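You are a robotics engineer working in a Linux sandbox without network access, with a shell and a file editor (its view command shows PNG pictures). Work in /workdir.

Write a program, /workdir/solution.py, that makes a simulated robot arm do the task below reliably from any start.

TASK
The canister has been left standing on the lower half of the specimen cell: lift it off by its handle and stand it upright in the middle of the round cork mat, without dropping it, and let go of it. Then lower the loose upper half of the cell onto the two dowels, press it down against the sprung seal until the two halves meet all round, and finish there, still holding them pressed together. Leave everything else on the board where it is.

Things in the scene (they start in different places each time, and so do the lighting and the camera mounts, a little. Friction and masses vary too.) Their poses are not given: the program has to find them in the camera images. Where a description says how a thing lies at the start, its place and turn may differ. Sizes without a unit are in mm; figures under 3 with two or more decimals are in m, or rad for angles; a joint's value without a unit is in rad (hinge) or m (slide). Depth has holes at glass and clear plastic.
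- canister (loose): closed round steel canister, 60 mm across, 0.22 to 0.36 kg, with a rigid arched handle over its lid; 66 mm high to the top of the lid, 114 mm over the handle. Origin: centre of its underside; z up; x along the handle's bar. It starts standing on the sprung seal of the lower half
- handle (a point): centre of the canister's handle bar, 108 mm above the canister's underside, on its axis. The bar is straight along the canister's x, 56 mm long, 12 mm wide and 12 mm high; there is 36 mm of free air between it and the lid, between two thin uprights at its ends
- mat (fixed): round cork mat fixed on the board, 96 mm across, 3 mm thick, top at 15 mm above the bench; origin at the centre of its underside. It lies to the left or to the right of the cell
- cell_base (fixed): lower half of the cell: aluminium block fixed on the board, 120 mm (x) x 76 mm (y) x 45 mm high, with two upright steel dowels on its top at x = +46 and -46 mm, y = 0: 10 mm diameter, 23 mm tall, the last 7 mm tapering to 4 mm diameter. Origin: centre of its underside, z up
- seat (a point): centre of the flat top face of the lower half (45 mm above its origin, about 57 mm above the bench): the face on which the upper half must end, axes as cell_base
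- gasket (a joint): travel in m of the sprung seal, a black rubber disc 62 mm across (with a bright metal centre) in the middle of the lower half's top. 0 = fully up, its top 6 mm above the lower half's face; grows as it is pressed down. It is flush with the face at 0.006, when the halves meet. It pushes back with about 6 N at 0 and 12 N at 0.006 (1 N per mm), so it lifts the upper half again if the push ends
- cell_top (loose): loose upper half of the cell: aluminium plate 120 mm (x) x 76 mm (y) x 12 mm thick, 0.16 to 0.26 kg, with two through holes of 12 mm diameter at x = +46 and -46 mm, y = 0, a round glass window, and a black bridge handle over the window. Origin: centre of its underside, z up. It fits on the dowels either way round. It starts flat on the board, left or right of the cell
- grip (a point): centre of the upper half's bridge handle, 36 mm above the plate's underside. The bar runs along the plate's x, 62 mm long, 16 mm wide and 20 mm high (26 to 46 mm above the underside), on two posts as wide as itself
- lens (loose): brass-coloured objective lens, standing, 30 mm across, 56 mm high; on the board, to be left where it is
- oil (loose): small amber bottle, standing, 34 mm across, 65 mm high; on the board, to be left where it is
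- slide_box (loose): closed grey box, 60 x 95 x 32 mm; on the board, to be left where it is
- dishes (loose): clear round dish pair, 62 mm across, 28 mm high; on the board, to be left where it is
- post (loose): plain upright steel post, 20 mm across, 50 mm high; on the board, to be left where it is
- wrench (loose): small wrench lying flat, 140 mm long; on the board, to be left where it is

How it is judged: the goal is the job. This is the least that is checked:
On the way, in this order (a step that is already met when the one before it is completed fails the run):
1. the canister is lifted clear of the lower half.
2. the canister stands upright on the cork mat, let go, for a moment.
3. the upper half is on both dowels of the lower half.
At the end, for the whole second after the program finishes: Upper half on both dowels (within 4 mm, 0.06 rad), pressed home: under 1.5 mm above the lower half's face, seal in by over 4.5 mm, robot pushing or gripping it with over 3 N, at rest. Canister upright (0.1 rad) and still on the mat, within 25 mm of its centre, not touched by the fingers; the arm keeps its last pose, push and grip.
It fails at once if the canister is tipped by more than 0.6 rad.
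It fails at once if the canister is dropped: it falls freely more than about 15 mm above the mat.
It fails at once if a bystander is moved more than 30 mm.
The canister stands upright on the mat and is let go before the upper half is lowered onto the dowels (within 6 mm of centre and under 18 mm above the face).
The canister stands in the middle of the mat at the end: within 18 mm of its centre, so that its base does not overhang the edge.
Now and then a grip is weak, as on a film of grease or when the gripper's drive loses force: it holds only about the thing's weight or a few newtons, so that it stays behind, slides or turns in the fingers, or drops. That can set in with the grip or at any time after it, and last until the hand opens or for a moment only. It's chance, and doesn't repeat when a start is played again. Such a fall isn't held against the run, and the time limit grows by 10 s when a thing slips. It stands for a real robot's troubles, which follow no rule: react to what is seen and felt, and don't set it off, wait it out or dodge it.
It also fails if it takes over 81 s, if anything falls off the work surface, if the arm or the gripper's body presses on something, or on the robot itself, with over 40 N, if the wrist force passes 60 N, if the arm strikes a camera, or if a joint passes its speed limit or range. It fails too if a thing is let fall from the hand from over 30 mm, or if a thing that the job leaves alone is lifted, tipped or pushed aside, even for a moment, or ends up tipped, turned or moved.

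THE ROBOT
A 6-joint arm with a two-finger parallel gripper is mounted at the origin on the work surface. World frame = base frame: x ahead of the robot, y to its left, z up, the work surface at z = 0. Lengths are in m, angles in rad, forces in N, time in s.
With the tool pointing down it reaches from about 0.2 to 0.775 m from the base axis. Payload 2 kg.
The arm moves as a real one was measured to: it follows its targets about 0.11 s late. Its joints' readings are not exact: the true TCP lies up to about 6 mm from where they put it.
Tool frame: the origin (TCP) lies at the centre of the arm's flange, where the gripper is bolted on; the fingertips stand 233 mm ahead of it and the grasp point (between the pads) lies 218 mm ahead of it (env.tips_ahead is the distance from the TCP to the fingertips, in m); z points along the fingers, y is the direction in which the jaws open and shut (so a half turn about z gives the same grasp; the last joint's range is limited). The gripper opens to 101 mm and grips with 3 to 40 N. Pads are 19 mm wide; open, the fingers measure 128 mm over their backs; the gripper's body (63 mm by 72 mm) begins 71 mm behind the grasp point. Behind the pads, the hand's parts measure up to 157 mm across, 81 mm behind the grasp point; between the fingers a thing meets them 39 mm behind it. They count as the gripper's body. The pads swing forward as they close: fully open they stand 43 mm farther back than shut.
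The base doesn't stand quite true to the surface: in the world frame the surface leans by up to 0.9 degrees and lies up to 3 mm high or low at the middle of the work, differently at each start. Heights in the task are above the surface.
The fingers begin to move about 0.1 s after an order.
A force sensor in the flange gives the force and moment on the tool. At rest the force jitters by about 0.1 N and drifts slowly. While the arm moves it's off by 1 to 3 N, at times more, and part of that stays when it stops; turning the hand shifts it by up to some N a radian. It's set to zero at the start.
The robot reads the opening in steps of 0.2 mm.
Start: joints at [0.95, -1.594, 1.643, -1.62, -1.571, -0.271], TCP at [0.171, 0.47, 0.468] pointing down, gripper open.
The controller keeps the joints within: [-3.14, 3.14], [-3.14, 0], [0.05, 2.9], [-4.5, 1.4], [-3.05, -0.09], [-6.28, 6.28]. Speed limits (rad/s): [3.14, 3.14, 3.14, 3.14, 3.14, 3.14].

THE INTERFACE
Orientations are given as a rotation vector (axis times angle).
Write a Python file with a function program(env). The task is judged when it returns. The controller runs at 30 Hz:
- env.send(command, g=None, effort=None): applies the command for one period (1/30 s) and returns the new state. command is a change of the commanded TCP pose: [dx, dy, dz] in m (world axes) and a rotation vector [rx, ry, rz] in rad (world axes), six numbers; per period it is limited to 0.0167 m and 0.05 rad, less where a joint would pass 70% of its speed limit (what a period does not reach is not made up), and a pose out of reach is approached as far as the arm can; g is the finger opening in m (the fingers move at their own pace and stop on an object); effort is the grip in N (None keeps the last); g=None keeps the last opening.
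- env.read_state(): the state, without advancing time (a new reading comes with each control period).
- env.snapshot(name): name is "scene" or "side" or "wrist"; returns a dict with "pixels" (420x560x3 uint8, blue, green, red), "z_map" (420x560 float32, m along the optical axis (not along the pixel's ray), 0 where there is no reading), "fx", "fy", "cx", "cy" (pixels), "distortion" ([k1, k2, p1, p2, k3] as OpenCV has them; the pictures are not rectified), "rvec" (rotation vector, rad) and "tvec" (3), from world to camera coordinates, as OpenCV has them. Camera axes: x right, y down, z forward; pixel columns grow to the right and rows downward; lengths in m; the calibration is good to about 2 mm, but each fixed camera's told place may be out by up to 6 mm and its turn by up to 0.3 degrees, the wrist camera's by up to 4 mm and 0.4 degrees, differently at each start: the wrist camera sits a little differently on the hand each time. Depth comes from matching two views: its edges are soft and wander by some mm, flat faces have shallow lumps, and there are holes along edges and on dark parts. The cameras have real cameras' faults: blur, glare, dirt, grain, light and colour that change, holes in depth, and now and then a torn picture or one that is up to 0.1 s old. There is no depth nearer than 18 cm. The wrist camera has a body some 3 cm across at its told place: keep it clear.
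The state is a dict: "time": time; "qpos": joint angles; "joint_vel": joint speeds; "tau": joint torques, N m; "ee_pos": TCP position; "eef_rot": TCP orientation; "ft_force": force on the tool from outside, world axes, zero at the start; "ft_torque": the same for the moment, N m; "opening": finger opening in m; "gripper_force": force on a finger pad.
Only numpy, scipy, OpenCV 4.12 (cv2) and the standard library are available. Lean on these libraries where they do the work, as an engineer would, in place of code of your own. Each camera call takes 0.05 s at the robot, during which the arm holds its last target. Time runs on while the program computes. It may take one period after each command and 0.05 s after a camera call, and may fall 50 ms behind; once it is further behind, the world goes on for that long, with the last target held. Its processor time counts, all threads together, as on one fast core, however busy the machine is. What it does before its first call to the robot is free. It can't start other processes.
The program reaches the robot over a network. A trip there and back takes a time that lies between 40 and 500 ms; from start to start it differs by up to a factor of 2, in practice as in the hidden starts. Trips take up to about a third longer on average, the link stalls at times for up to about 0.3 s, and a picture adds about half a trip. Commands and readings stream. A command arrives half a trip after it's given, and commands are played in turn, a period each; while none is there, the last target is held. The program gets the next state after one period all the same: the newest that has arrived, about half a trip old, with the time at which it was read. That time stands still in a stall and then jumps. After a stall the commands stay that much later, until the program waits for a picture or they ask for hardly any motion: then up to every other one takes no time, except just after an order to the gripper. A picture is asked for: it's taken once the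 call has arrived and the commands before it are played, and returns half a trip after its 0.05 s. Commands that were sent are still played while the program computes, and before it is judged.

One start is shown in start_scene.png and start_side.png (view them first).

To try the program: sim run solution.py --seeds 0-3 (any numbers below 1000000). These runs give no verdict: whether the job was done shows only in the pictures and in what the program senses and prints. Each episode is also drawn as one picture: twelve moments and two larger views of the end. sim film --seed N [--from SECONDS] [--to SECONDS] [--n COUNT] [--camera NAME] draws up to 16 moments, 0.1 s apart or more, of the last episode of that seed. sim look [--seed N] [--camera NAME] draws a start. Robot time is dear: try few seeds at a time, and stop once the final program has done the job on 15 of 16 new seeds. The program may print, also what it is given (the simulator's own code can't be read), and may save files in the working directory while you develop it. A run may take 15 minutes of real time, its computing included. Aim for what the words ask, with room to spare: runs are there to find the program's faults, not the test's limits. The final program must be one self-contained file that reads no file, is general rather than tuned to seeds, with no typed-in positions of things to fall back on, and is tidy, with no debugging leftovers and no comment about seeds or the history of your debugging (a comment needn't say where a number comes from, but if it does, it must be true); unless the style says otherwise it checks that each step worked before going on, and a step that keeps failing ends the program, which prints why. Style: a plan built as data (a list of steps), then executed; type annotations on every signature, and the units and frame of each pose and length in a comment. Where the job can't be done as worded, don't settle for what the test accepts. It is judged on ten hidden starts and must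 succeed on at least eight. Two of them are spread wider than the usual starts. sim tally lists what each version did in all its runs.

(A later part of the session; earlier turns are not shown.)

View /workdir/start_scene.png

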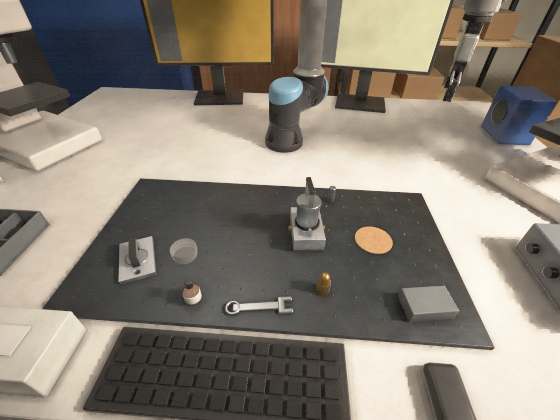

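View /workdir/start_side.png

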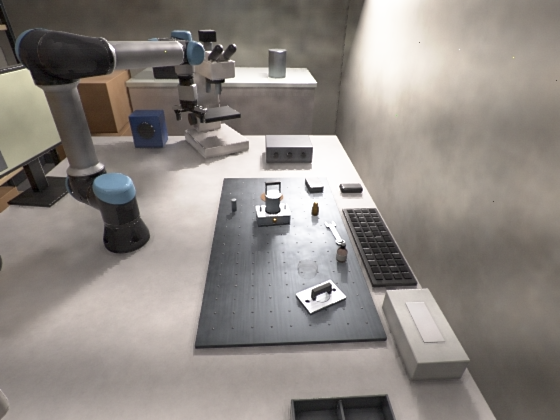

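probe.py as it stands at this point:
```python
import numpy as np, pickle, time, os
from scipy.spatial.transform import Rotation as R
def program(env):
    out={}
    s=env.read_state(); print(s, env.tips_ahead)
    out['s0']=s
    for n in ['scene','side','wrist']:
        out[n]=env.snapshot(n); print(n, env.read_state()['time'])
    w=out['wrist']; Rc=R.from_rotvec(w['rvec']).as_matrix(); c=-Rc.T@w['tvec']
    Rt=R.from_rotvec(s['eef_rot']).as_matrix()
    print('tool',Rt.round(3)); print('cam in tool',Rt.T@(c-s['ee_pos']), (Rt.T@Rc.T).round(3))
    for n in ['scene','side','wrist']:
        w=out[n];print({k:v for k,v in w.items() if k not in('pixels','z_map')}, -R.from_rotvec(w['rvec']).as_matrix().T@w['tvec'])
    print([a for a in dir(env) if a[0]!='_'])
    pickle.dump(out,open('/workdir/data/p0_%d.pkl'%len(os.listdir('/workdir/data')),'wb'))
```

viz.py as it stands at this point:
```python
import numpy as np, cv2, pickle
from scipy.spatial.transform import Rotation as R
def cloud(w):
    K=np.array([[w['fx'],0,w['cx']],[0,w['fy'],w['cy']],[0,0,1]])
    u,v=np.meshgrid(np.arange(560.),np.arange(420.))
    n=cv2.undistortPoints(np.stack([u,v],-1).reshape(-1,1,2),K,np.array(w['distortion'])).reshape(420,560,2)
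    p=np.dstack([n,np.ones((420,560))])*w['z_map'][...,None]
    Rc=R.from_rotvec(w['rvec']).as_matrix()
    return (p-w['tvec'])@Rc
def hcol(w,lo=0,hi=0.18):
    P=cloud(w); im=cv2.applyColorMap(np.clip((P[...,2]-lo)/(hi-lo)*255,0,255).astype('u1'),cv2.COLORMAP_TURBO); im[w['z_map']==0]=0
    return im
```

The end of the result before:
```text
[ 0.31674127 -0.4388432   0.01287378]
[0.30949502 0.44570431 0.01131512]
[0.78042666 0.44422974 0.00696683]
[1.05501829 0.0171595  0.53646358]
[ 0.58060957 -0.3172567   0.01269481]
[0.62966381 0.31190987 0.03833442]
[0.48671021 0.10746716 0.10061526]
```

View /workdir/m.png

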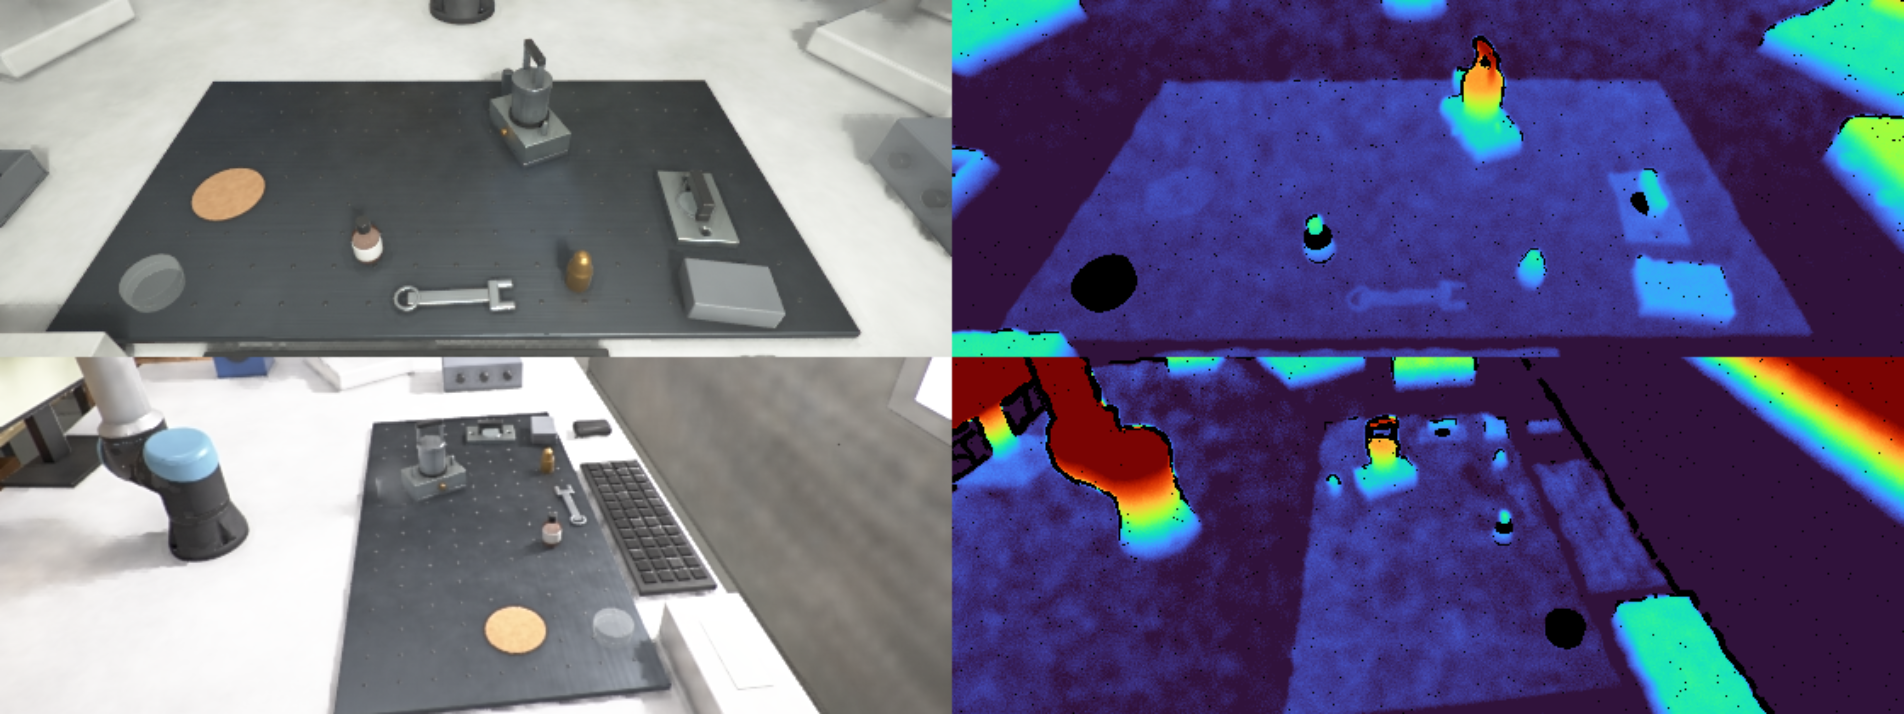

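```bash
cd /workdir; cat > probe.py <<'E'
import numpy as np, pickle, time, os
from scipy.spatial.transform import Rotation as R
def down(yaw): return R.from_euler('z',yaw)*R.from_rotvec([np.pi,0,0])
def program(env):
    out=[]; log=[]
    s=env.read_state(); cur=[s['ee_pos'].copy(),R.from_rotvec(s['eef_rot'])]
    def send(c,g=None,e=None):
        s=env.send(c,g,e); log.append((cur[0].copy(),s)); return s
    def move(p,yaw,v=0.3,g=None):
        p=np.array(p); d=p-cur[0]; r=(down(yaw)*cur[1].inv()).as_rotvec()
        n=int(max(np.linalg.norm(d)/v*1.6,np.linalg.norm(r)/1.2*1.6,0.4)*30)
        a=np.diff(0.5-0.5*np.cos(np.linspace(0,np.pi,n+1)))
        for k in a:
            cur[0]=cur[0]+d*k; send(np.r_[d*k,r*k],g)
        cur[1]=down(yaw)
        for i in range(12): s=send(np.zeros(6))
    def snap(t):
        w=env.snapshot('wrist'); s=send(np.zeros(6)); out.append((t,w,s)); print(t,round(s['time'],2),(s['ee_pos']-cur[0]).round(4),s['ft_force'].round(2),s['opening'])
    move([0.62,0.31,0.42],0.15); snap('plate')
    move([0.62,0.31,0.34],0.15,g=0.05); snap('plate2')
    move([0.62,0.31,0.42],0.15)
    move([0.48,0.107,0.45],0.3); snap('cell')
    move([0.48,0.107,0.40],0.3); snap('cell2')
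    move([0.43,0.09,0.40],0.3,g=0.0); snap('cell3')
    move([0.48,0.107,0.40],0.3+1.57); snap('cell4')
    pickle.dump((out,log),open('/workdir/data/p1.pkl','wb'))
E
sim run probe.py --seeds 1; python3 -c "
from viz import *
o,l=pickle.load(open('data/p1.pkl','rb'))
r=[np.hstack([w['pixels'],hcol(w)]) for t,w,s in o]
cv2.imwrite('m.png',cv2.resize(np.vstack(r[:2]),None,fx=1.6,fy=1.6))
cv2.imwrite('m2.png',cv2.resize(np.vstack(r[2:]),None,fx=1.3,fy=1.3))
"
```

View /workdir/m.png

View /workdir/m2.png

```text
seed 1: ran (12.8 s)
  peaks (forces smoothed over 0.04 s; joint_speed as a share of its limit): {'wrist_N': 4.5, 'joint_speed': 0.36}
  printed:
    plate 3.09 [ 0. -0.  0.] [-5.52  0.03 -0.11] 0.10088
    plate2 4.09 [ 0. -0.  0.] [-5.25  0.1  -0.07] 0.050052
    cell 6.79 [-0. -0.  0.] [-3.89 -0.34 -0.04] 0.050052
    cell2 7.78 [ 0. -0.  0.] [-4.63 -0.85  0.3 ] 0.050052
    cell3 8.78 [ 0.      0.     -0.0002] [-3.62 -0.41 -3.13] 0.011058
    cell4 11.43 [-0.0001 -0.0002 -0.0002] [-1.96  0.58  1.01] 0.011058
seed 1 drawn, picture: /workdir/pics/film_2_1.png
1 run
```

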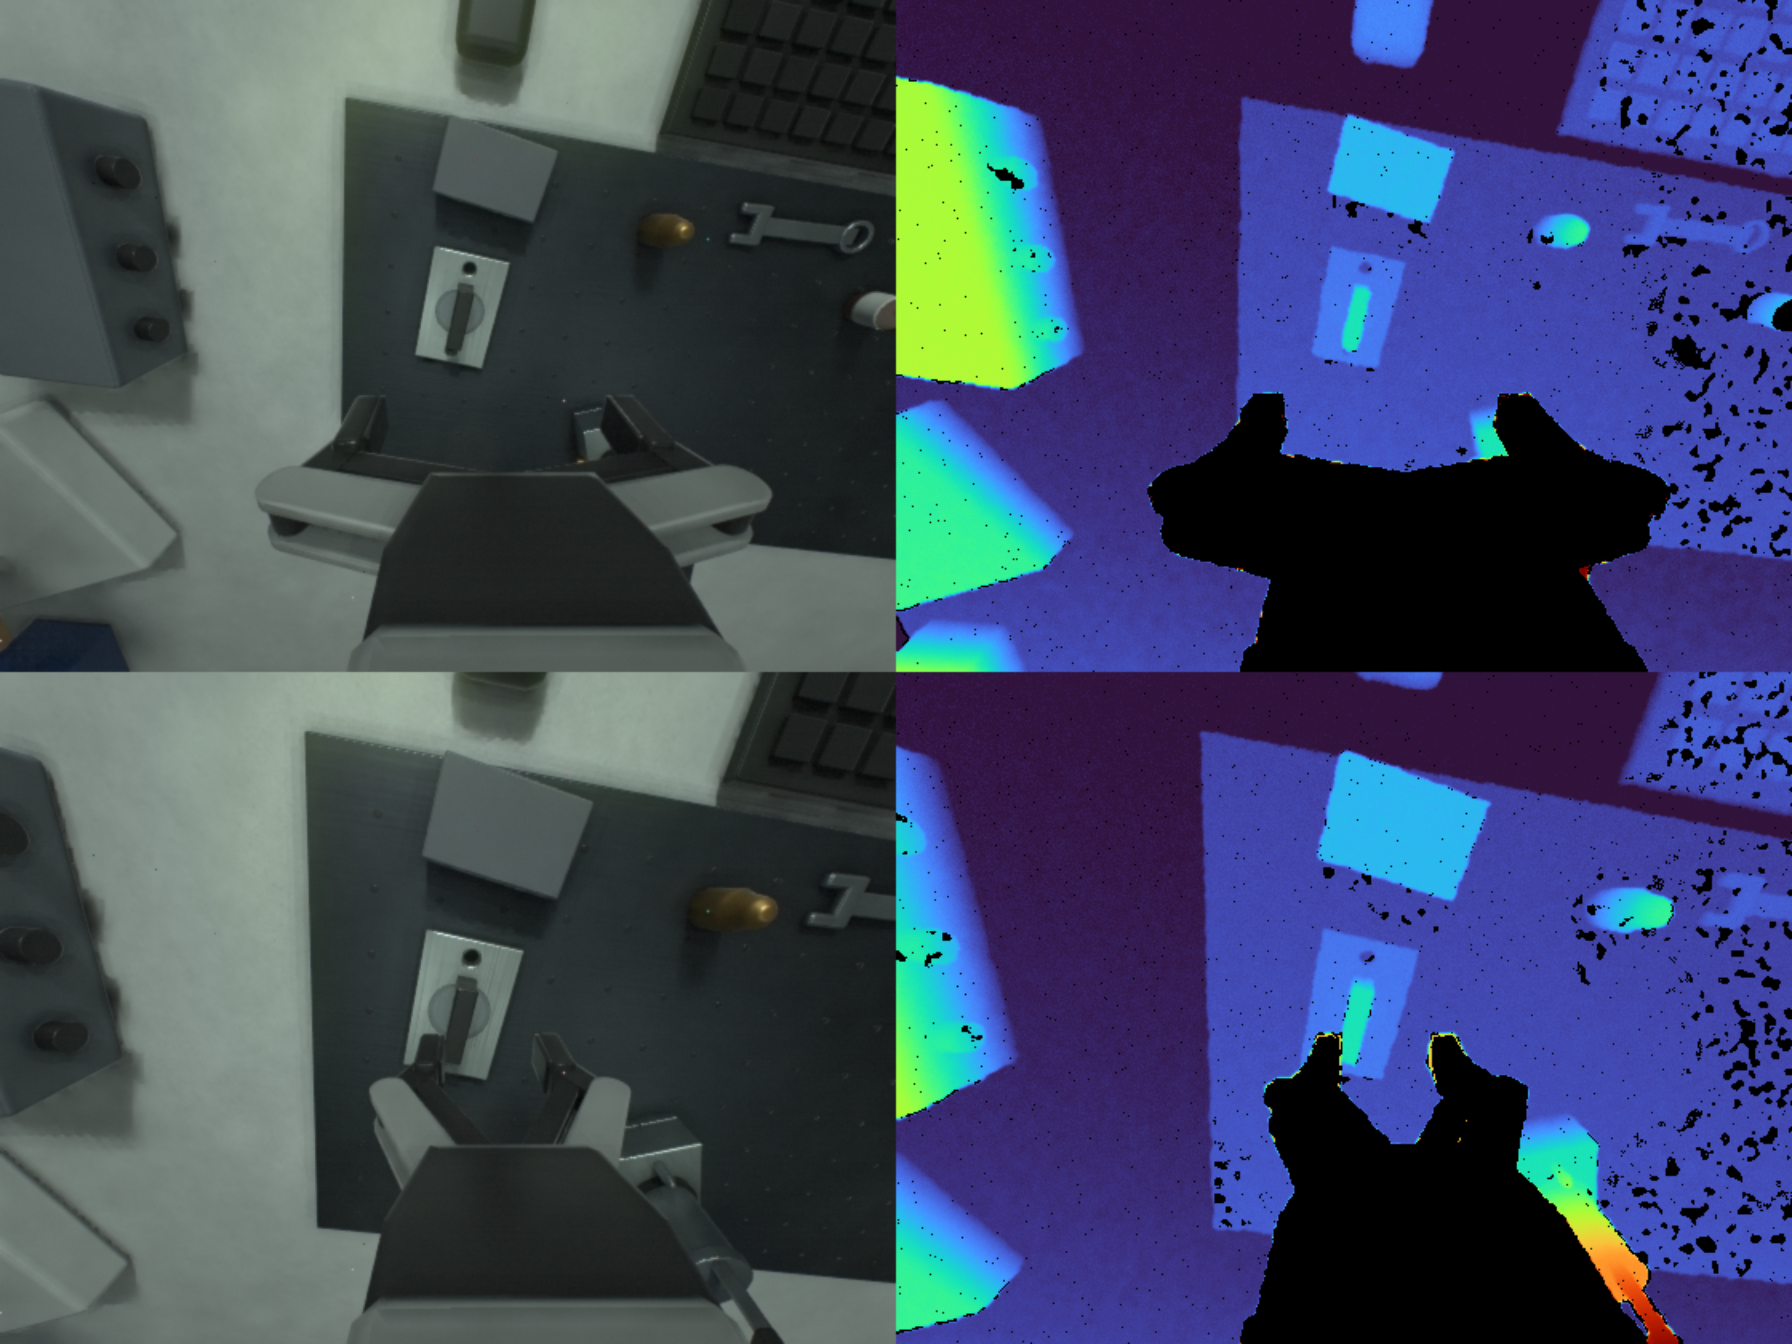

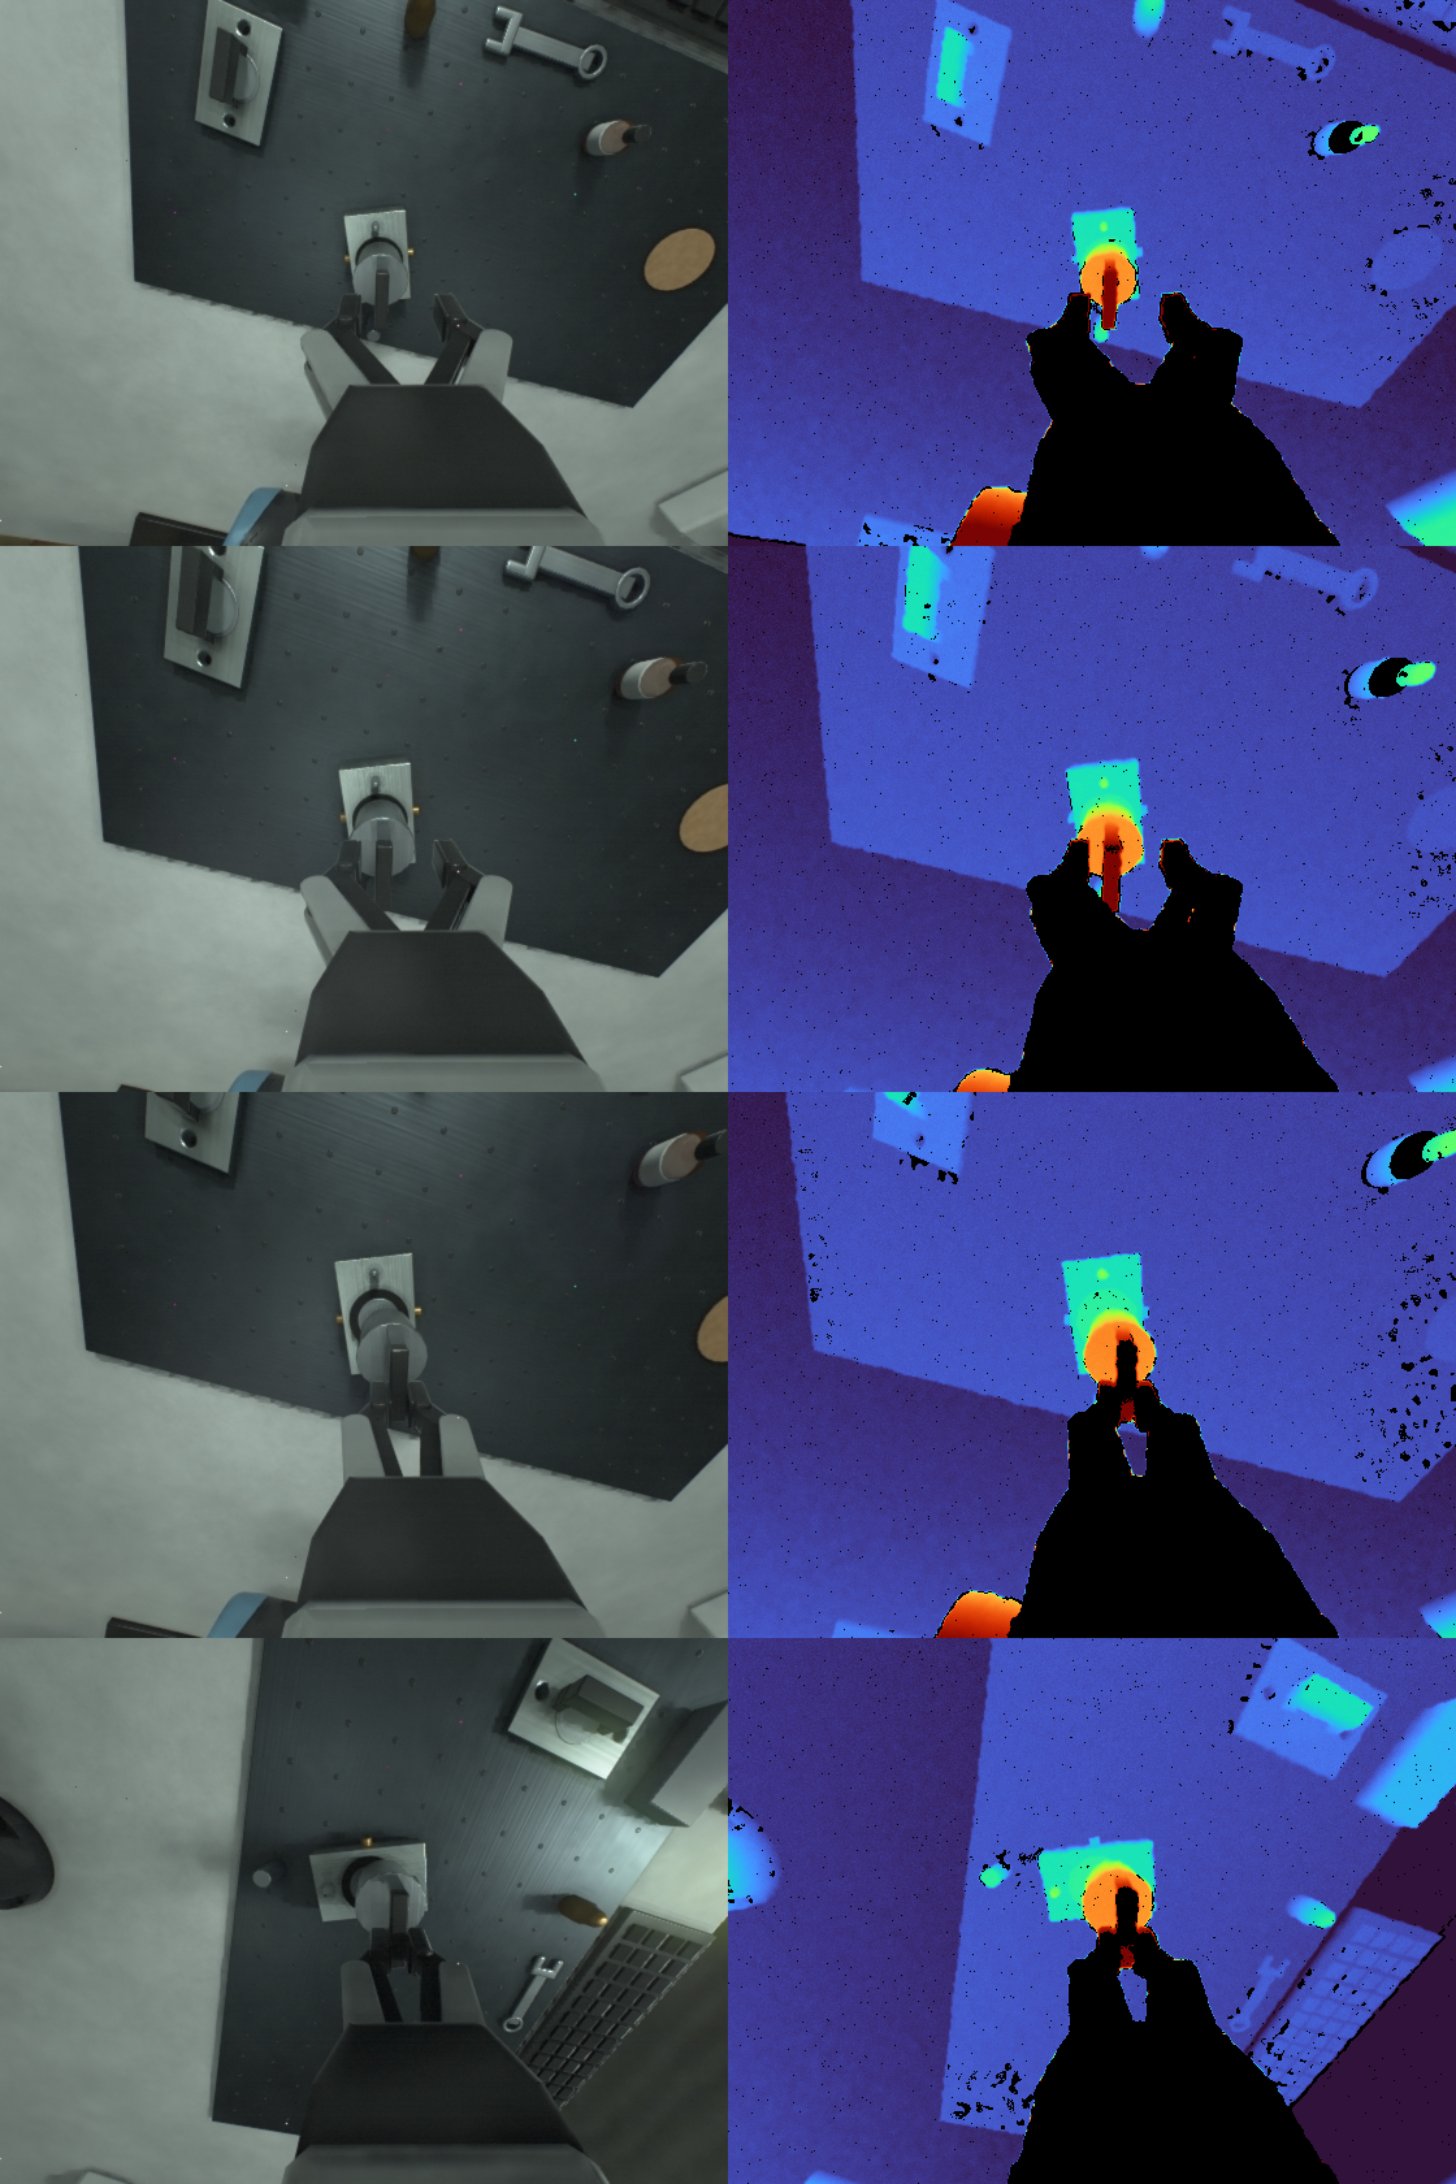

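```bash
cd /workdir; python3 -c "
from viz import *
np.set_printoptions(precision=4,suppress=True)
o,l=pickle.load(open('data/p1.pkl','rb'))
for t,w,s in o:
    Rc=R.from_rotvec(w['rvec']).as_matrix(); c=-Rc.T@w['tvec']; Rt=R.from_rotvec(s['eef_rot']).as_matrix()
    P=cloud(w)[w['z_map']>0]; P=P[(abs(P[:,2]-0.012)<0.007)&(P[:,0]>.33)&(P[:,0]<.76)&(abs(P[:,1])<.42)]
    for i in range(4):
        A=np.c_[P[:,0]-.55,P[:,1],np.ones(len(P))]; k=np.linalg.lstsq(A,P[:,2],rcond=None)[0]; r=P[:,2]-A@k; P=P[abs(r)<2.5*r.std()]
    print(t,Rt.T@(c-s['ee_pos']),R.from_matrix(Rt.T@Rc.T).as_rotvec(),k,r.std().round(5))
T=np.array([s['time'] for c,s in l]); print(np.round(np.diff(T)[:130],3))
for c,s in l[:80:3]: print(round(s['time'],3),c,s['ee_pos'],s['ft_force'])
for c,s in l[95:125]: print(round(s['time'],3),s['opening'],s['gripper_force'])
for c,s in l[215:250]: print(round(s['time'],3),s['opening'],s['gripper_force'],s['ft_force'])
"
```

```text
plate [ 0.0873 -0.0175  0.0612] [-0.3132 -0.3144  1.5485] [-0.0134  0.0025  0.0142] 0.00074
plate2 [ 0.0873 -0.0175  0.0612] [-0.3132 -0.3144  1.5485] [-0.0134  0.0025  0.0141] 0.00065
cell [ 0.0873 -0.0175  0.0612] [-0.3131 -0.3144  1.5485] [-0.0139  0.0016  0.014 ] 0.00082
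cell2 [ 0.0873 -0.0175  0.0612] [-0.3132 -0.3144  1.5484] [-0.0139  0.0016  0.0139] 0.00076
cell3 [ 0.0873 -0.0175  0.0612] [-0.3131 -0.3144  1.5485] [-0.0139  0.0016  0.0137] 0.00076
cell4 [ 0.0873 -0.0175  0.0612] [-0.3131 -0.3144  1.5485] [-0.0129 -0.0027  0.0145] 0.00075
[0.033 0.042 0.025 0.042 0.017 0.042 0.042 0.008 0.05  0.033 0.042 0.025
 0.042 0.025 0.033 0.033 0.025 0.042 0.033 0.033 0.042 0.017 0.025 0.05
 0.033 0.042 0.033 0.033 0.025 0.033 0.033 0.042 0.033 0.033 0.025 0.033
 0.033 0.033 0.033 0.033 0.033 0.033 0.042 0.025 0.    0.067 0.025 0.042
 0.033 0.033 0.033 0.042 0.025 0.033 0.033 0.025 0.05  0.033 0.008 0.05
 0.033 0.033 0.042 0.025 0.033 0.033 0.033 0.033 0.033 0.042 0.025 0.033
 0.042 0.033 0.033 0.025 0.033 0.042 0.025 0.025 0.042 0.042 0.025 0.033
 0.033 0.025 0.042 0.192 0.033 0.033 0.033 0.042 0.025 0.042 0.025 0.033
 0.033 0.033 0.033 0.017 0.033 0.05  0.033 0.042 0.025 0.033 0.025 0.042
 0.025 0.042 0.033 0.033 0.2   0.042 0.017 0.042 0.042 0.025 0.033 0.033
 0.042 0.017 0.05  0.033 0.025 0.017 0.05  0.042 0.025 0.033]
0.0 [0.1715 0.4697 0.4685] [0.1713 0.4697 0.4685] [0. 0. 0.]
0.1 [0.1744 0.4686 0.4682] [0.1714 0.4697 0.4685] [0.0719 0.034  0.0567]
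0.2 [0.1807 0.4664 0.4675] [0.1726 0.4693 0.4684] [-0.197   0.1337 -0.0435]
0.3 [0.1902 0.463  0.4664] [0.1758 0.4681 0.468 ] [-0.7193  0.6119  0.2241]
0.4 [0.203  0.4585 0.4651] [0.1825 0.4657 0.4673] [-0.5239  0.1947  0.8157]
0.5 [0.2186 0.4529 0.4634] [0.1926 0.4622 0.4662] [-0.914   1.0894  0.7425]
0.6 [0.237  0.4463 0.4614] [0.2058 0.4575 0.4648] [-0.825   0.4473 -0.0772]
0.708 [0.2579 0.4389 0.4591] [0.2234 0.4513 0.4629] [-1.138   0.0923 -1.3664]
0.8 [0.2808 0.4307 0.4567] [0.2407 0.4452 0.461 ] [-1.5252 -0.7225  0.191 ]
0.908 [0.3056 0.4219 0.454 ] [0.2637 0.437  0.4586] [-1.6103  0.8361 -0.7114]
1.0 [0.3317 0.4126 0.4512] [0.2851 0.4294 0.4563] [-1.6678 -0.8886  1.2485]
1.108 [0.3587 0.403  0.4482] [0.3121 0.4199 0.4533] [-2.8652 -0.0143 -0.5729]
1.2 [0.3864 0.3932 0.4452] [0.3362 0.4113 0.4508] [-2.1356 -0.5201 -0.5263]
1.3 [0.4142 0.3833 0.4422] [0.3634 0.4017 0.4478] [-2.9816 -0.6201  1.828 ]
1.4 [0.4417 0.3735 0.4393] [0.391  0.3918 0.4448] [-1.7762 -0.322  -0.4681]
1.467 [0.4685 0.3639 0.4364] [0.4095 0.3852 0.4429] [-2.2594  0.2716 -1.0936]
1.6 [0.4942 0.3548 0.4336] [0.4461 0.3722 0.4389] [-4.1177  1.0102 -1.3815]
1.7 [0.5184 0.3462 0.431 ] [0.4727 0.3627 0.436 ] [-4.573  -1.4809 -0.4929]
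1.8 [0.5407 0.3382 0.4286] [0.4981 0.3536 0.4333] [-4.7621  0.2543  1.2691]
1.908 [0.5607 0.3311 0.4264] [0.5238 0.3444 0.4305] [-3.4013 -0.13    1.05  ]
2.0 [0.5782 0.3249 0.4245] [0.5438 0.3373 0.4283] [-4.1975 -0.4406 -0.4527]
2.108 [0.593  0.3196 0.4229] [0.565  0.3297 0.426 ] [-4.8995 -0.1307 -0.206 ]
2.2 [0.6047 0.3155 0.4217] [0.5805 0.3241 0.4243] [-3.7086  0.1214 -1.137 ]
2.3 [0.6131 0.3124 0.4207] [0.5947 0.319  0.4227] [-3.8703 -0.0469  0.1536]
2.4 [0.6183 0.3106 0.4202] [0.6058 0.315  0.4215] [-4.5755 -0.8838  0.815 ]
2.508 [0.62 0.31 0.42] [0.6142 0.312  0.4206] [-5.358   0.3011  0.1699]
2.608 [0.62 0.31 0.42] [0.6185 0.3105 0.4201] [-5.0783 -0.0683  0.2322]
3.325 0.097582 0.0
3.358 0.095254 0.0
3.392 0.092538 0.0
3.425 0.08924 0.0
3.458 0.085748 0.0
3.475 0.083808 0.0
3.508 0.079734 0.0
3.558 0.072944 0.0
3.592 0.068094 0.0
3.633 0.061498 0.0
3.658 0.057424 0.0
3.692 0.051798 0.0
3.717 0.050246 0.0
3.758 0.050052 0.0
3.783 0.050052 0.0
3.825 0.050052 0.0
3.858 0.050052 0.0
3.892 0.050052 0.0
4.092 0.050052 0.0
4.133 0.050052 0.0
4.15 0.050052 0.0
4.192 0.050052 0.0
4.233 0.050052 0.0
4.258 0.050052 0.0
4.292 0.050052 0.0
4.325 0.050052 0.0
4.367 0.050052 0.0
4.383 0.050052 0.0
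4.433 0.050052 0.0
4.467 0.050052 0.0
7.817 0.050052 0.0 [-4.59   -0.7543  0.5886]
7.85 0.050052 0.0 [-4.6286 -0.6533  0.4664]
7.883 0.050052 0.0 [-4.6126 -0.7613  0.5022]
7.917 0.050052 0.0 [-4.5552 -0.7342  0.506 ]
7.95 0.050052 0.0 [-3.2096 -0.4786  0.7076]
7.983 0.047918 0.0 [-3.1157 -0.463   0.7505]
8.017 0.043844 0.0 [-3.0736  0.3775  0.6298]
8.042 0.04074 0.0 [-3.6393 -0.0144 -0.5329]
8.083 0.035502 0.0 [-3.5994 -0.0749  0.2024]
8.117 0.031234 0.20695866085588932 [-2.9091  0.8209  0.4524]
8.15 0.026966 0.2727165352553129 [-3.2292 -0.2692  0.2056]
8.183 0.022698 0.2406094734396902 [-3.6499  0.1536 -0.2911]
8.217 0.018624 0.21318849663657602 [-3.9206  0.9232 -1.2284]
8.25 0.014356 0.2310812602081569 [-5.6074  0.1635 -0.0131]
8.275 0.01164 16.572103049385802 [-4.5923  0.5951  1.5859]
8.317 0.011446 16.8953794101526 [-4.1193  0.3538 -0.5106]
8.35 0.011252 17.541467937408015 [-5.8466 -1.2992 -3.2836]
8.383 0.011058 17.524876935103748 [-4.6776 -1.8252 -2.7763]
8.417 0.011058 17.861698499618797 [-4.0119 -0.5964 -2.8588]
8.458 0.011058 17.90439938151394 [-3.8643 -0.3759 -3.3496]
8.483 0.011058 17.868258280941518 [-3.57   -0.4028 -3.3726]
8.517 0.011058 17.871348803455476 [-3.7822 -0.4105 -2.9655]
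8.55 0.011058 17.87487888301257 [-3.4954 -0.2649 -2.9531]
8.583 0.011058 17.878500876686303 [-3.5657 -0.3363 -3.0898]
8.775 0.011058 17.888022740953602 [-3.6171 -0.4105 -3.1287]
8.808 0.011058 17.888176666310756 [-3.457  -0.1958 -2.8781]
8.842 0.011058 17.887379700114252 [-3.4916 -0.3555 -2.861 ]
8.883 0.011058 17.8877258207649 [-3.6129 -0.37   -2.8603]
8.9 0.011058 17.887237196409842 [-3.4963 -0.3417 -2.783 ]
8.942 0.011058 17.887248286715476 [-3.781  -0.4763 -2.9738]
8.975 0.011058 17.882161808229284 [-3.9296 -0.3704 -3.2406]
9.017 0.011058 17.875304015324218 [-3.7136 -0.6659 -3.4052]
9.025 0.011058 17.875233525264775 [-3.6802 -0.7687 -3.3143]
9.075 0.011058 17.88346488639945 [-3.9168 -0.8921 -3.0709]
9.1 0.011058 17.888797587220324 [-4.0021 -1.0779 -2.962 ]
```

```bash
cd /workdir; cat > solution.py <<'E'
"""Move the canister to the cork mat, then close the specimen cell and hold it pressed.

Conventions: lengths in m, angles in rad, forces in N, times in s. A Pose is a 4x4
matrix that takes a thing's own frame to the world (= robot base) frame, unless its
comment names another frame. "Up" is the normal of the board, which leans a little.
"""
from __future__ import annotations

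from dataclasses import dataclass, field
from typing import Any, Callable

import cv2
import numpy as np
from scipy import ndimage
from scipy.optimize import least_squares
from scipy.spatial.transform import Rotation

Array = np.ndarray
Pose = np.ndarray


class StepFailed(Exception):
    """A step's check did not pass; the message says why."""


# ------------------------------------------------------------------ geometry

def pose(position: Any = (0, 0, 0), rotvec: Any = (0, 0, 0)) -> Pose:
    """Pose from a position (m) and a rotation vector (rad), both in the parent frame."""
    result = np.eye(4)
    result[:3, :3] = Rotation.from_rotvec(np.array(rotvec, float)).as_matrix()
    result[:3, 3] = position
    return result


def transform(frame: Pose, points: Array) -> Array:
    """Points (m) given in `frame`, expressed in that frame's parent."""
    return points @ frame[:3, :3].T + frame[:3, 3]


def relative(frame: Pose, other: Pose) -> Pose:
    """The pose `other` expressed in `frame`."""
    return np.linalg.inv(frame) @ other


def shifted(frame: Pose, offset: Array) -> Pose:
    """`frame` moved by `offset` (m, world axes)."""
    return pose(offset) @ frame


def difference(start: Pose, end: Pose) -> Array:
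    """Translation (m) and rotation vector (rad) from `start` to `end`, in world axes."""
    turn = Rotation.from_matrix(end[:3, :3] @ start[:3, :3].T).as_rotvec()
    return np.r_[end[:3, 3] - start[:3, 3], turn]


def advanced(start: Pose, change: Array) -> Pose:
    """`start` after a `change` as `difference` gives it."""
    result = pose(rotvec=change[3:]) @ start
    result[:3, 3] = start[:3, 3] + change[:3]
    return result


def tilt(frame: Pose, up: Array) -> float:
    """Angle (rad) between the frame's z and the unit vector `up`."""
    return float(np.arccos(np.clip(frame[:3, 2] @ up, -1, 1)))


def levelled(frame: Pose, up: Array) -> Pose:
    """`frame` turned about its origin so that its z is the unit vector `up`."""
    turn = Rotation.align_vectors([up], [frame[:3, 2]])[0].as_rotvec()
    return advanced(frame, np.r_[0, 0, 0, turn])


def facing(frame: Pose, direction: Array) -> Pose:
    """`frame`, or its half turn about z: the one whose x lies nearer to `direction`."""
    return frame if frame[:2, 0] @ direction[:2] >= 0 else frame @ pose(rotvec=(0, 0, np.pi))


# -------------------------------------------------------------------- shapes

@dataclass(frozen=True)
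class Solid:
    """A box, or an upright cylinder, in its thing's frame."""
    centre: tuple[float, float, float]  # m
    size: tuple[float, float, float]    # m, full extents along x, y, z
    round: bool = False

    def distance(self, points: Array) -> Array:
        """Signed distance (m) of points (m, thing's frame) from the surface."""
        local, half = points - self.centre, np.array(self.size) / 2
        excess = np.abs(local) - half
        if self.round:
            excess = np.c_[np.hypot(local[:, 0], local[:, 1]) - half[0], excess[:, 2]]
        return np.linalg.norm(np.maximum(excess, 0), axis=1) + np.minimum(excess.max(axis=1), 0)

    @property
    def top(self) -> float:
        """Height (m) of the upper face above the thing's underside."""
        return self.centre[2] + self.size[2] / 2

    def covers(self, plan: Array, margin: float = 0.0) -> Array:
        """Which points (x, y in m, thing's frame) lie within `margin` (m) of the footprint."""
        return self.distance(np.c_[plan, np.full(len(plan), self.centre[2])]) <= margin


@dataclass(frozen=True)
class Shape:
    """A thing with a broad body and, centred on top of it, a crown (handle bar or seal)."""
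    name: str
    body: Solid
    crown: Solid
    details: tuple[Solid, ...]

    def distance(self, points: Array) -> Array:
        """Signed distance (m) of points (m, thing's frame) from the surface."""
        return np.min([s.distance(points) for s in (self.body, self.crown, *self.details)], axis=0)

    def samples(self) -> tuple[Array, Array, Array]:
        """Points (m, thing's frame) on the crown's top, on the body's top, and round the body."""
        axis = np.arange(-0.076, 0.077, 0.004)
        plan = np.stack(np.meshgrid(axis, axis), -1).reshape(-1, 2)
        crown = plan[self.crown.covers(plan, -0.001)]
        body = plan[self.body.covers(plan, -0.003) & ~self.crown.covers(plan, 0.006)]
        around = plan[self.body.covers(plan, 0.014) & ~self.body.covers(plan, 0.007)]
        return tuple(np.c_[p, np.full(len(p), z)][::1 + len(p) // 70] for p, z in
                     ((crown, self.crown.top), (body, self.body.top), (around, self.body.top)))


CANISTER = Shape("canister", Solid((0, 0, 0.033), (0.060, 0.060, 0.066), True),
                 Solid((0, 0, 0.108), (0.056, 0.012, 0.012)),
                 tuple(Solid((x, 0, 0.084), (0.005, 0.012, 0.036)) for x in (-0.0255, 0.0255)))
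PLATE = Shape("upper half", Solid((0, 0, 0.006), (0.120, 0.076, 0.012)),
              Solid((0, 0, 0.036), (0.062, 0.016, 0.020)),
              tuple(Solid((x, 0, 0.019), (0.008, 0.016, 0.014)) for x in (-0.027, 0.027)))
BASE = Shape("lower half", Solid((0, 0, 0.0225), (0.120, 0.076, 0.045)),
             Solid((0, 0, 0.048), (0.062, 0.062, 0.006), True),
             tuple(Solid((x, 0, 0.055), (0.010, 0.010, 0.020), True) for x in (-0.046, 0.046)))

MAT_RADIUS = 0.048    # m
MAT_HEIGHT = 0.003    # m, its top above the board
DOWEL_X = 0.046       # m, dowels and holes along their half's x
DOWEL_HEIGHT = 0.023  # m above the lower half's face
HOLE_RADIUS = 0.006   # m
SEAL_TRAVEL = 0.006   # m


# ---------------------------------------------------------------- perception

class View:
    """One camera picture with its calibration and its depth as world points."""

    def __init__(self, shot: dict[str, Any]) -> None:
        self.pixels = shot["pixels"].astype(np.float32)
        self.depth = shot["z_map"]                          # m along the optical axis
        self.to_camera = pose(shot["tvec"], shot["rvec"])   # world frame -> camera frame
        self.matrix = np.array([[shot["fx"], 0, shot["cx"]], [0, shot["fy"], shot["cy"]], [0, 0, 1]])
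        self.distortion = np.array(shot["distortion"], float)
        rows, columns = np.nonzero(self.depth > 0)
        rays = cv2.undistortPoints(np.c_[columns, rows].astype(np.float32)[:, None],
                                   self.matrix, self.distortion)[:, 0]
        local = np.c_[rays, np.ones(len(rays))] * self.depth[rows, columns, None]
        self.points = transform(np.linalg.inv(self.to_camera), local)  # m, world frame
        self.colours = self.pixels[rows, columns]

    def sample(self, image: Array, points: Array, interpolation: int = cv2.INTER_LINEAR) -> Array:
        """Values of `image` where world points (m, rows x columns x 3) appear; NaN outside it."""
        local = transform(self.to_camera, points.reshape(-1, 3))
        spots = cv2.projectPoints(local, np.zeros(3), np.zeros(3), self.matrix, self.distortion)[0]
        spots = spots.reshape(*points.shape[:2], 2).astype(np.float32)
        return cv2.remap(image, spots, None, interpolation, borderValue=float("nan"))

    def depth_errors(self, points: Array) -> Array:
        """How far (m) the seen surface lies behind each world point (m); NaN if unknown."""
        seen = self.sample(self.depth, points[None], cv2.INTER_NEAREST)[0]
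        return np.where(seen > 0, seen - transform(self.to_camera, points)[:, 2], np.nan)


def fit_plane(points: Array) -> Pose:
    """World pose of the dominant, nearly level plane in `points` (m), origin over the base's."""
    points = points[::1 + len(points) // 4000]
    design = np.c_[points[:, :2], np.ones(len(points))]
    fit = least_squares(lambda k: design @ k - points[:, 2], [0, 0, np.median(points[:, 2])],
                        jac=lambda k: design.copy(), loss="cauchy", f_scale=0.0015).x
    normal = np.r_[-fit[:2], 1]
    return levelled(pose((0, 0, fit[2])), normal / np.linalg.norm(normal))


class Board:
    """The board's plane and extent, and maps of what is on it, in the board's frame."""
    CELL = 0.004                   # m, side of a map cell
    CORNER = np.array([0.1, -0.7])  # m, where the maps start; they span the arm's reach ahead
    CELLS = (200, 350)
    TALLEST = 0.19                 # m; anything higher is the arm

    def __init__(self, view: View) -> None:
        points, brightness = view.points, view.colours.mean(axis=1)
        low = (np.abs(points[:, 2]) < 0.04) & self.cells(points)[1]
        dark = cv2.threshold(brightness[low].astype(np.uint8), 0, 1, cv2.THRESH_OTSU)[1].ravel() == 0
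        self.frame = fit_plane(points[low][dark])
        self.extent = np.ones(self.CELLS, bool)
        flat = ndimage.binary_closing(np.abs(self.heights([view])) < 0.004, iterations=2)
        labels, count = ndimage.label(ndimage.binary_opening(flat, iterations=4))
        if count == 0:
            raise StepFailed("the board is not to be seen")
        largest = np.argwhere(labels == 1 + np.argmax(np.bincount(labels.ravel())[1:]))
        outline = cv2.convexHull(largest[:, ::-1].astype(np.int32))
        self.extent = cv2.fillConvexPoly(np.zeros(self.CELLS, np.uint8), outline, 1) > 0

    @property
    def up(self) -> Array:
        """Unit normal of the board, world axes."""
        return self.frame[:3, 2]

    def local(self, points: Array) -> Array:
        """World points (m) in the board's frame, whose z is the height above the board."""
        return transform(np.linalg.inv(self.frame), points)

    def cells(self, points: Array) -> tuple[tuple[Array, Array], Array]:
        """Map indices of points (m, board frame), and which of them fall on the map."""
        index = np.rint((points[..., :2] - self.CORNER) / self.CELL).astype(int)
        inside = np.all((index >= 0) & (index < self.CELLS), axis=-1)
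        index[~inside] = 0
        return (index[..., 0], index[..., 1]), inside

    def places(self, mask: Array) -> Array:
        """Positions (x, y in m, board frame) of the map cells set in `mask`."""
        return np.argwhere(mask) * self.CELL + self.CORNER

    def heights(self, views: list[View]) -> Array:
        """Map of the greatest height (m) above the board; NaN where nothing was seen."""
        points = self.local(np.vstack([view.points for view in views]))
        points = points[self.cells(points)[1] & (points[:, 2] < self.TALLEST)]
        result = np.full(self.CELLS, -np.inf)
        np.maximum.at(result, self.cells(points)[0], points[:, 2])
        return np.where(np.isfinite(result), result, np.nan)

    def refit(self, view: View) -> None:
        """Measure the plane anew in `view`, so that it shares that camera's errors."""
        points = self.local(view.points)
        index, inside = self.cells(points)
        chosen = inside & self.extent[index] & (np.abs(points[:, 2]) < 0.02)
        if chosen.sum() > 2000:
            self.frame = fit_plane(view.points[chosen])


def propose(shape: Shape, board: Board, views: list[View], near: Array | None) -> list[Pose]:
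    """World poses at which `shape`, standing level, best matches the height map.

    With `near` (m, world frame) only its surroundings are searched."""
    heights = board.heights(views)
    filled = np.nan_to_num(heights)
    if near is None:
        ridge = ndimage.white_tophat(ndimage.grey_closing(filled, size=3), size=9)
        wanted = board.extent & (ridge > 0.015)
    else:
        offsets = board.places(np.ones(board.CELLS, bool)) - board.local(near)[:2]
        wanted = (np.linalg.norm(offsets, axis=1) < 0.04).reshape(board.CELLS)
    wanted &= filled > shape.crown.top - 0.012
    spots, tops = board.places(wanted), filled[wanted]
    yaws = np.arange(0, np.pi, np.pi / 18)
    scores = np.zeros((len(yaws), len(spots)))
    for part, samples in enumerate(shape.samples()):
        for row, yaw in enumerate(yaws):
            turned = transform(pose(rotvec=(0, 0, yaw)), samples)
            seen = heights[board.cells(spots[:, None] + turned[:, :2])[0]]
            error = seen - (tops[:, None] - shape.crown.top + samples[:, 2])
            match = np.clip(-error / 0.008, 0, 1) if part == 2 else np.clip(1.2 - np.abs(error) / 0.010, 0, 1)
            scores[row] += np.nan_to_num(match, nan=0.4).mean(axis=1)
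    proposals = []
    while scores.size and scores.max() > 1.2 and len(proposals) < 3:
        row, best = np.unravel_index(np.argmax(scores), scores.shape)
        proposals.append(board.frame @ pose((*spots[best], tops[best] - shape.crown.top), (0, 0, yaws[row])))
        scores[:, np.linalg.norm(spots - spots[best], axis=1) < 0.03] = 0
    return proposals


def fit_depth(shape: Shape, views: list[View], guess: Pose, freedoms: tuple[int, ...]) -> Pose:
    """World pose near `guess` that fits the depth points.

    `freedoms` picks what may change from x, y, z and the turns about them (thing's frame)."""
    cloud = np.vstack([view.points for view in views])
    cloud = cloud[np.linalg.norm(cloud - guess[:3, 3], axis=1) < 0.14]
    pivot = pose((0, 0, shape.body.top))

    def change(values: Array) -> Pose:
        full = np.zeros(6)
        full[list(freedoms)] = values
        return pivot @ pose(full[:3], full[3:]) @ np.linalg.inv(pivot)

    for band in (0.012, 0.006):  # m from the surface, within which points count
        points = transform(np.linalg.inv(guess), cloud)
        points = points[(np.abs(shape.distance(points)) < band) & (points[:, 2] > 0.006)]
        if len(points) < 60:
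            break
        points = points[::1 + len(points) // 1500]
        fit = least_squares(lambda v: shape.distance(transform(np.linalg.inv(change(v)), points)),
                            np.zeros(len(freedoms)), loss="soft_l1", f_scale=0.001, max_nfev=15,
                            x_scale=np.array([1, 1, 1, 20, 20, 20])[list(freedoms)] * 0.005, ftol=1e-4)
        guess = guess @ change(fit.x)
    return guess


def agreement(shape: Shape, views: list[View], frame: Pose) -> float:
    """From 0 to 1, how well the depth bears out `shape` at the world pose `frame`."""
    shares = []
    for part, samples in enumerate(shape.samples()):
        errors = np.concatenate([view.depth_errors(transform(frame, samples)) for view in views])
        good = errors > 0.005 if part == 2 else np.abs(errors) < 0.006
        unhidden = errors > -0.006
        shares.append(good.sum() / max(unhidden.sum(), 0.3 * len(samples)))
    return float(np.prod(shares))


ALL_FREEDOMS = (0, 1, 2, 3, 4, 5)
LEVEL_FREEDOMS = (0, 1, 2, 5)
LEVEL = 0.06  # rad; a thing seen to lean less than this is taken to stand flat


def locate(shape: Shape, board: Board, views: list[View], near: Array | None = None) -> Pose:
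    """World pose of `shape` in the views, its x pointing away from the robot."""
    fits = [fit_depth(shape, views, guess, ALL_FREEDOMS) for guess in propose(shape, board, views, near)]
    scores = [agreement(shape, views, fit) for fit in fits]
    if not fits or max(scores) < 0.3:
        raise StepFailed(f"the {shape.name} is not to be seen")
    best = fits[int(np.argmax(scores))]
    if tilt(best, board.up) < LEVEL:
        best = fit_depth(shape, views, levelled(best, board.up), LEVEL_FREEDOMS)
    return facing(best, best[:3, 3])


def locate_mat(board: Board, views: list[View]) -> Pose:
    """World pose of the centre of the mat's top: the flat disc that is redder than its surroundings."""
    total, count = np.zeros(board.CELLS), np.zeros(board.CELLS)
    for view in views:
        points = board.local(view.points)
        index, inside = board.cells(points)
        flat = inside & (np.abs(points[:, 2] - MAT_HEIGHT) < 0.012)
        blue, _, red = view.colours[flat].T
        np.add.at(total, (index[0][flat], index[1][flat]), (red - blue) / (red + blue + 60))
        np.add.at(count, (index[0][flat], index[1][flat]), 1)
    axis = np.arange(-17, 18) * board.CELL
    radius = np.hypot(*np.meshgrid(axis, axis))
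    kernels = (radius < MAT_RADIUS, (radius >= MAT_RADIUS) & (radius < MAT_RADIUS + 0.016))
    disc, ring = (cv2.filter2D(total, -1, kernel * 1.0) / np.maximum(cv2.filter2D(count, -1, kernel * 1.0), 150)
                  for kernel in kernels)
    contrast = np.where(board.extent, disc - ring, 0)
    if contrast.max() < 0.05:
        raise StepFailed("the mat is not to be seen")
    centre = board.places(contrast == contrast.max())[0]
    return board.frame @ pose((*centre, MAT_HEIGHT))


# ----------------------------------------------------------------------- arm

PERIOD = 1 / 30       # s
GRASP_AHEAD = 0.218   # m from the TCP to the grasp point, along the tool's z
OPENING = 0.05        # m between the pads when they go over a handle
EFFORT = 40.0         # N
FLIP = pose(rotvec=(np.pi, 0, 0))  # the tool's axes in the frame of an upright thing


class Arm:
    """Motion, gripper and force sensing; keeps track of the commanded TCP pose."""

    def __init__(self, env: Any) -> None:
        self.env = env
        self.state = env.read_state()
        self.target = self.tcp  # world pose last commanded

    @property
    def tcp(self) -> Pose:
        """World pose of the TCP as last read."""
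        return pose(self.state["ee_pos"], self.state["eef_rot"])

    def step(self, target: Pose, opening: float | None = None) -> None:
        """Command the world pose `target`, and the `opening` (m) if given, for one period."""
        self.state = self.env.send(difference(self.target, target), opening, EFFORT)
        self.target = target

    def move(self, goal: Pose, speed: float = 0.35, watch: Callable[[], None] | None = None) -> None:
        """Go straight to the world pose `goal`, at most at `speed` (m/s), calling `watch` each period."""
        start, change = self.target, difference(self.target, goal)
        length, angle = np.linalg.norm(change[:3]), np.linalg.norm(change[3:])
        duration = max(np.pi / 2 * max(length / speed, angle / 1.1), np.sqrt(5 * length / 1.2), 0.2)
        for phase in np.linspace(0, np.pi, int(duration / PERIOD) + 2)[1:]:
            self.step(advanced(start, change * (1 - np.cos(phase)) / 2))
            if watch:
                watch()

    def settle(self) -> None:
        """Wait until the arm has come to rest at its target."""
        for _ in range(45):
            self.step(self.target)
            error = difference(self.tcp, self.target)
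            if np.linalg.norm(error[:3]) < 0.0004 and np.abs(self.state["joint_vel"]).max() < 0.006:
                return
        self.target = self.tcp
        if np.linalg.norm(error[:3]) > 0.003:
            raise StepFailed("the arm did not reach its target")

    def force(self, periods: int = 5) -> Array:
        """Mean force on the tool (N, world axes) while it holds its target."""
        readings = []
        for _ in range(periods):
            self.step(self.target)
            readings.append(self.state["ft_force"])
        return np.mean(readings, axis=0)

    def fingers(self, opening: float) -> float:
        """Order `opening` (m), wait until the fingers stand, and return the opening (m) reached."""
        history = []
        for _ in range(60):
            self.step(self.target, opening)
            history.append(self.state["opening"])
            stopped = opening < history[-1] and self.state["gripper_force"] > 1 and np.ptp(history[-5:]) < 0.0003
            if abs(history[-1] - opening) < 0.002 or (len(history) > 10 and stopped):
                break
        return history[-1]

    def look(self, camera: str = "wrist") -> View:
        """Take a picture."""
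        return View(self.env.snapshot(camera))
E
cat > harness_tail.py <<'E'

# ---- development recorder
import pickle as _pk, os as _os
_program = program
class _Rec:
    def __init__(s, env): s.env=env; s.shots=[]; s.log=[]; s.tips_ahead=env.tips_ahead
    def read_state(s): return s.env.read_state()
    def send(s,c,g=None,effort=None):
        st=s.env.send(c,g,effort); s.log.append((np.array(c),g,st)); return st
    def snapshot(s,n):
        import sys
        w=s.env.snapshot(n); f=sys._getframe(); names=[]
        while f: names.append(f.f_code.co_name); f=f.f_back
        s.shots.append((n,names[2:5],w,s.env.read_state())); return w
def program(env):
    r=_Rec(env)
    try: _program(r)
    finally:
        k=len(_os.listdir('/workdir/data')); print('rec',k)
        _pk.dump((r.shots,r.log),open('/workdir/data/r%d.pkl'%k,'wb'))
E
python3 -c "
from solution import *
import pickle,time
np.set_printoptions(precision=4,suppress=True)
def show(T): return T[:3,3], round(np.arctan2(T[1,0],T[0,0]),3), T[:3,2]
d=pickle.load(open('data/p0_0.pkl','rb'))
t=time.time();v=View(d['scene']);v2=View(d['side']);print(time.time()-t);b=Board(v);print(time.time()-t, show(b.frame))
for vs in ([v],[v2],[v,v2]):
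  for sh in (CANISTER,PLATE):
    t=time.time();T=locate(sh,b,vs);print(sh.name,show(T),agreement(sh,vs,T),time.time()-t)
  print(show(locate_mat(b,vs)))
o,l=pickle.load(open('data/p1.pkl','rb'))
for n,w,s in o[:4]:
    vs=[View(w)];b.refit(vs[0]);sh=PLATE if n[0]=='p' else CANISTER
    t=time.time();T=locate(sh,b,vs);print(sh.name,show(T),agreement(sh,vs,T),time.time()-t)
    print('  free',show(fit_depth(sh,vs,T,ALL_FREEDOMS)))
    if n=='cell':print(show(locate_mat(b,vs)))
"
```

```text
0.09045028686523438
0.14224529266357422 (array([0.    , 0.    , 0.0138]), np.float64(0.0), array([ 0.0059, -0.0023,  1.    ]))
canister (array([0.458 , 0.1065, 0.0617]), np.float64(0.373), array([ 0.0059, -0.0023,  1.    ])) 0.5135416666666667 0.17035508155822754
upper half (array([0.6071, 0.3214, 0.0098]), np.float64(-0.079), array([ 0.0059, -0.0023,  1.    ])) 0.7481794691097017 0.22788119316101074
(array([ 0.576 , -0.32  ,  0.0126]), np.float64(0.0), array([ 0.0059, -0.0023,  1.    ]))
Traceback (most recent call last):
  File "<string>", line 10, in <module>
    t=time.time();T=locate(sh,b,vs);print(sh.name,show(T),agreement(sh,vs,T),time.time()-t)
                    ~~~~~~^^^^^^^^^
  File "/workdir/solution.py", line 325, in locate
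    raise StepFailed(f"the {shape.name} is not to be seen")
solution.StepFailed: the canister is not to be seen
```

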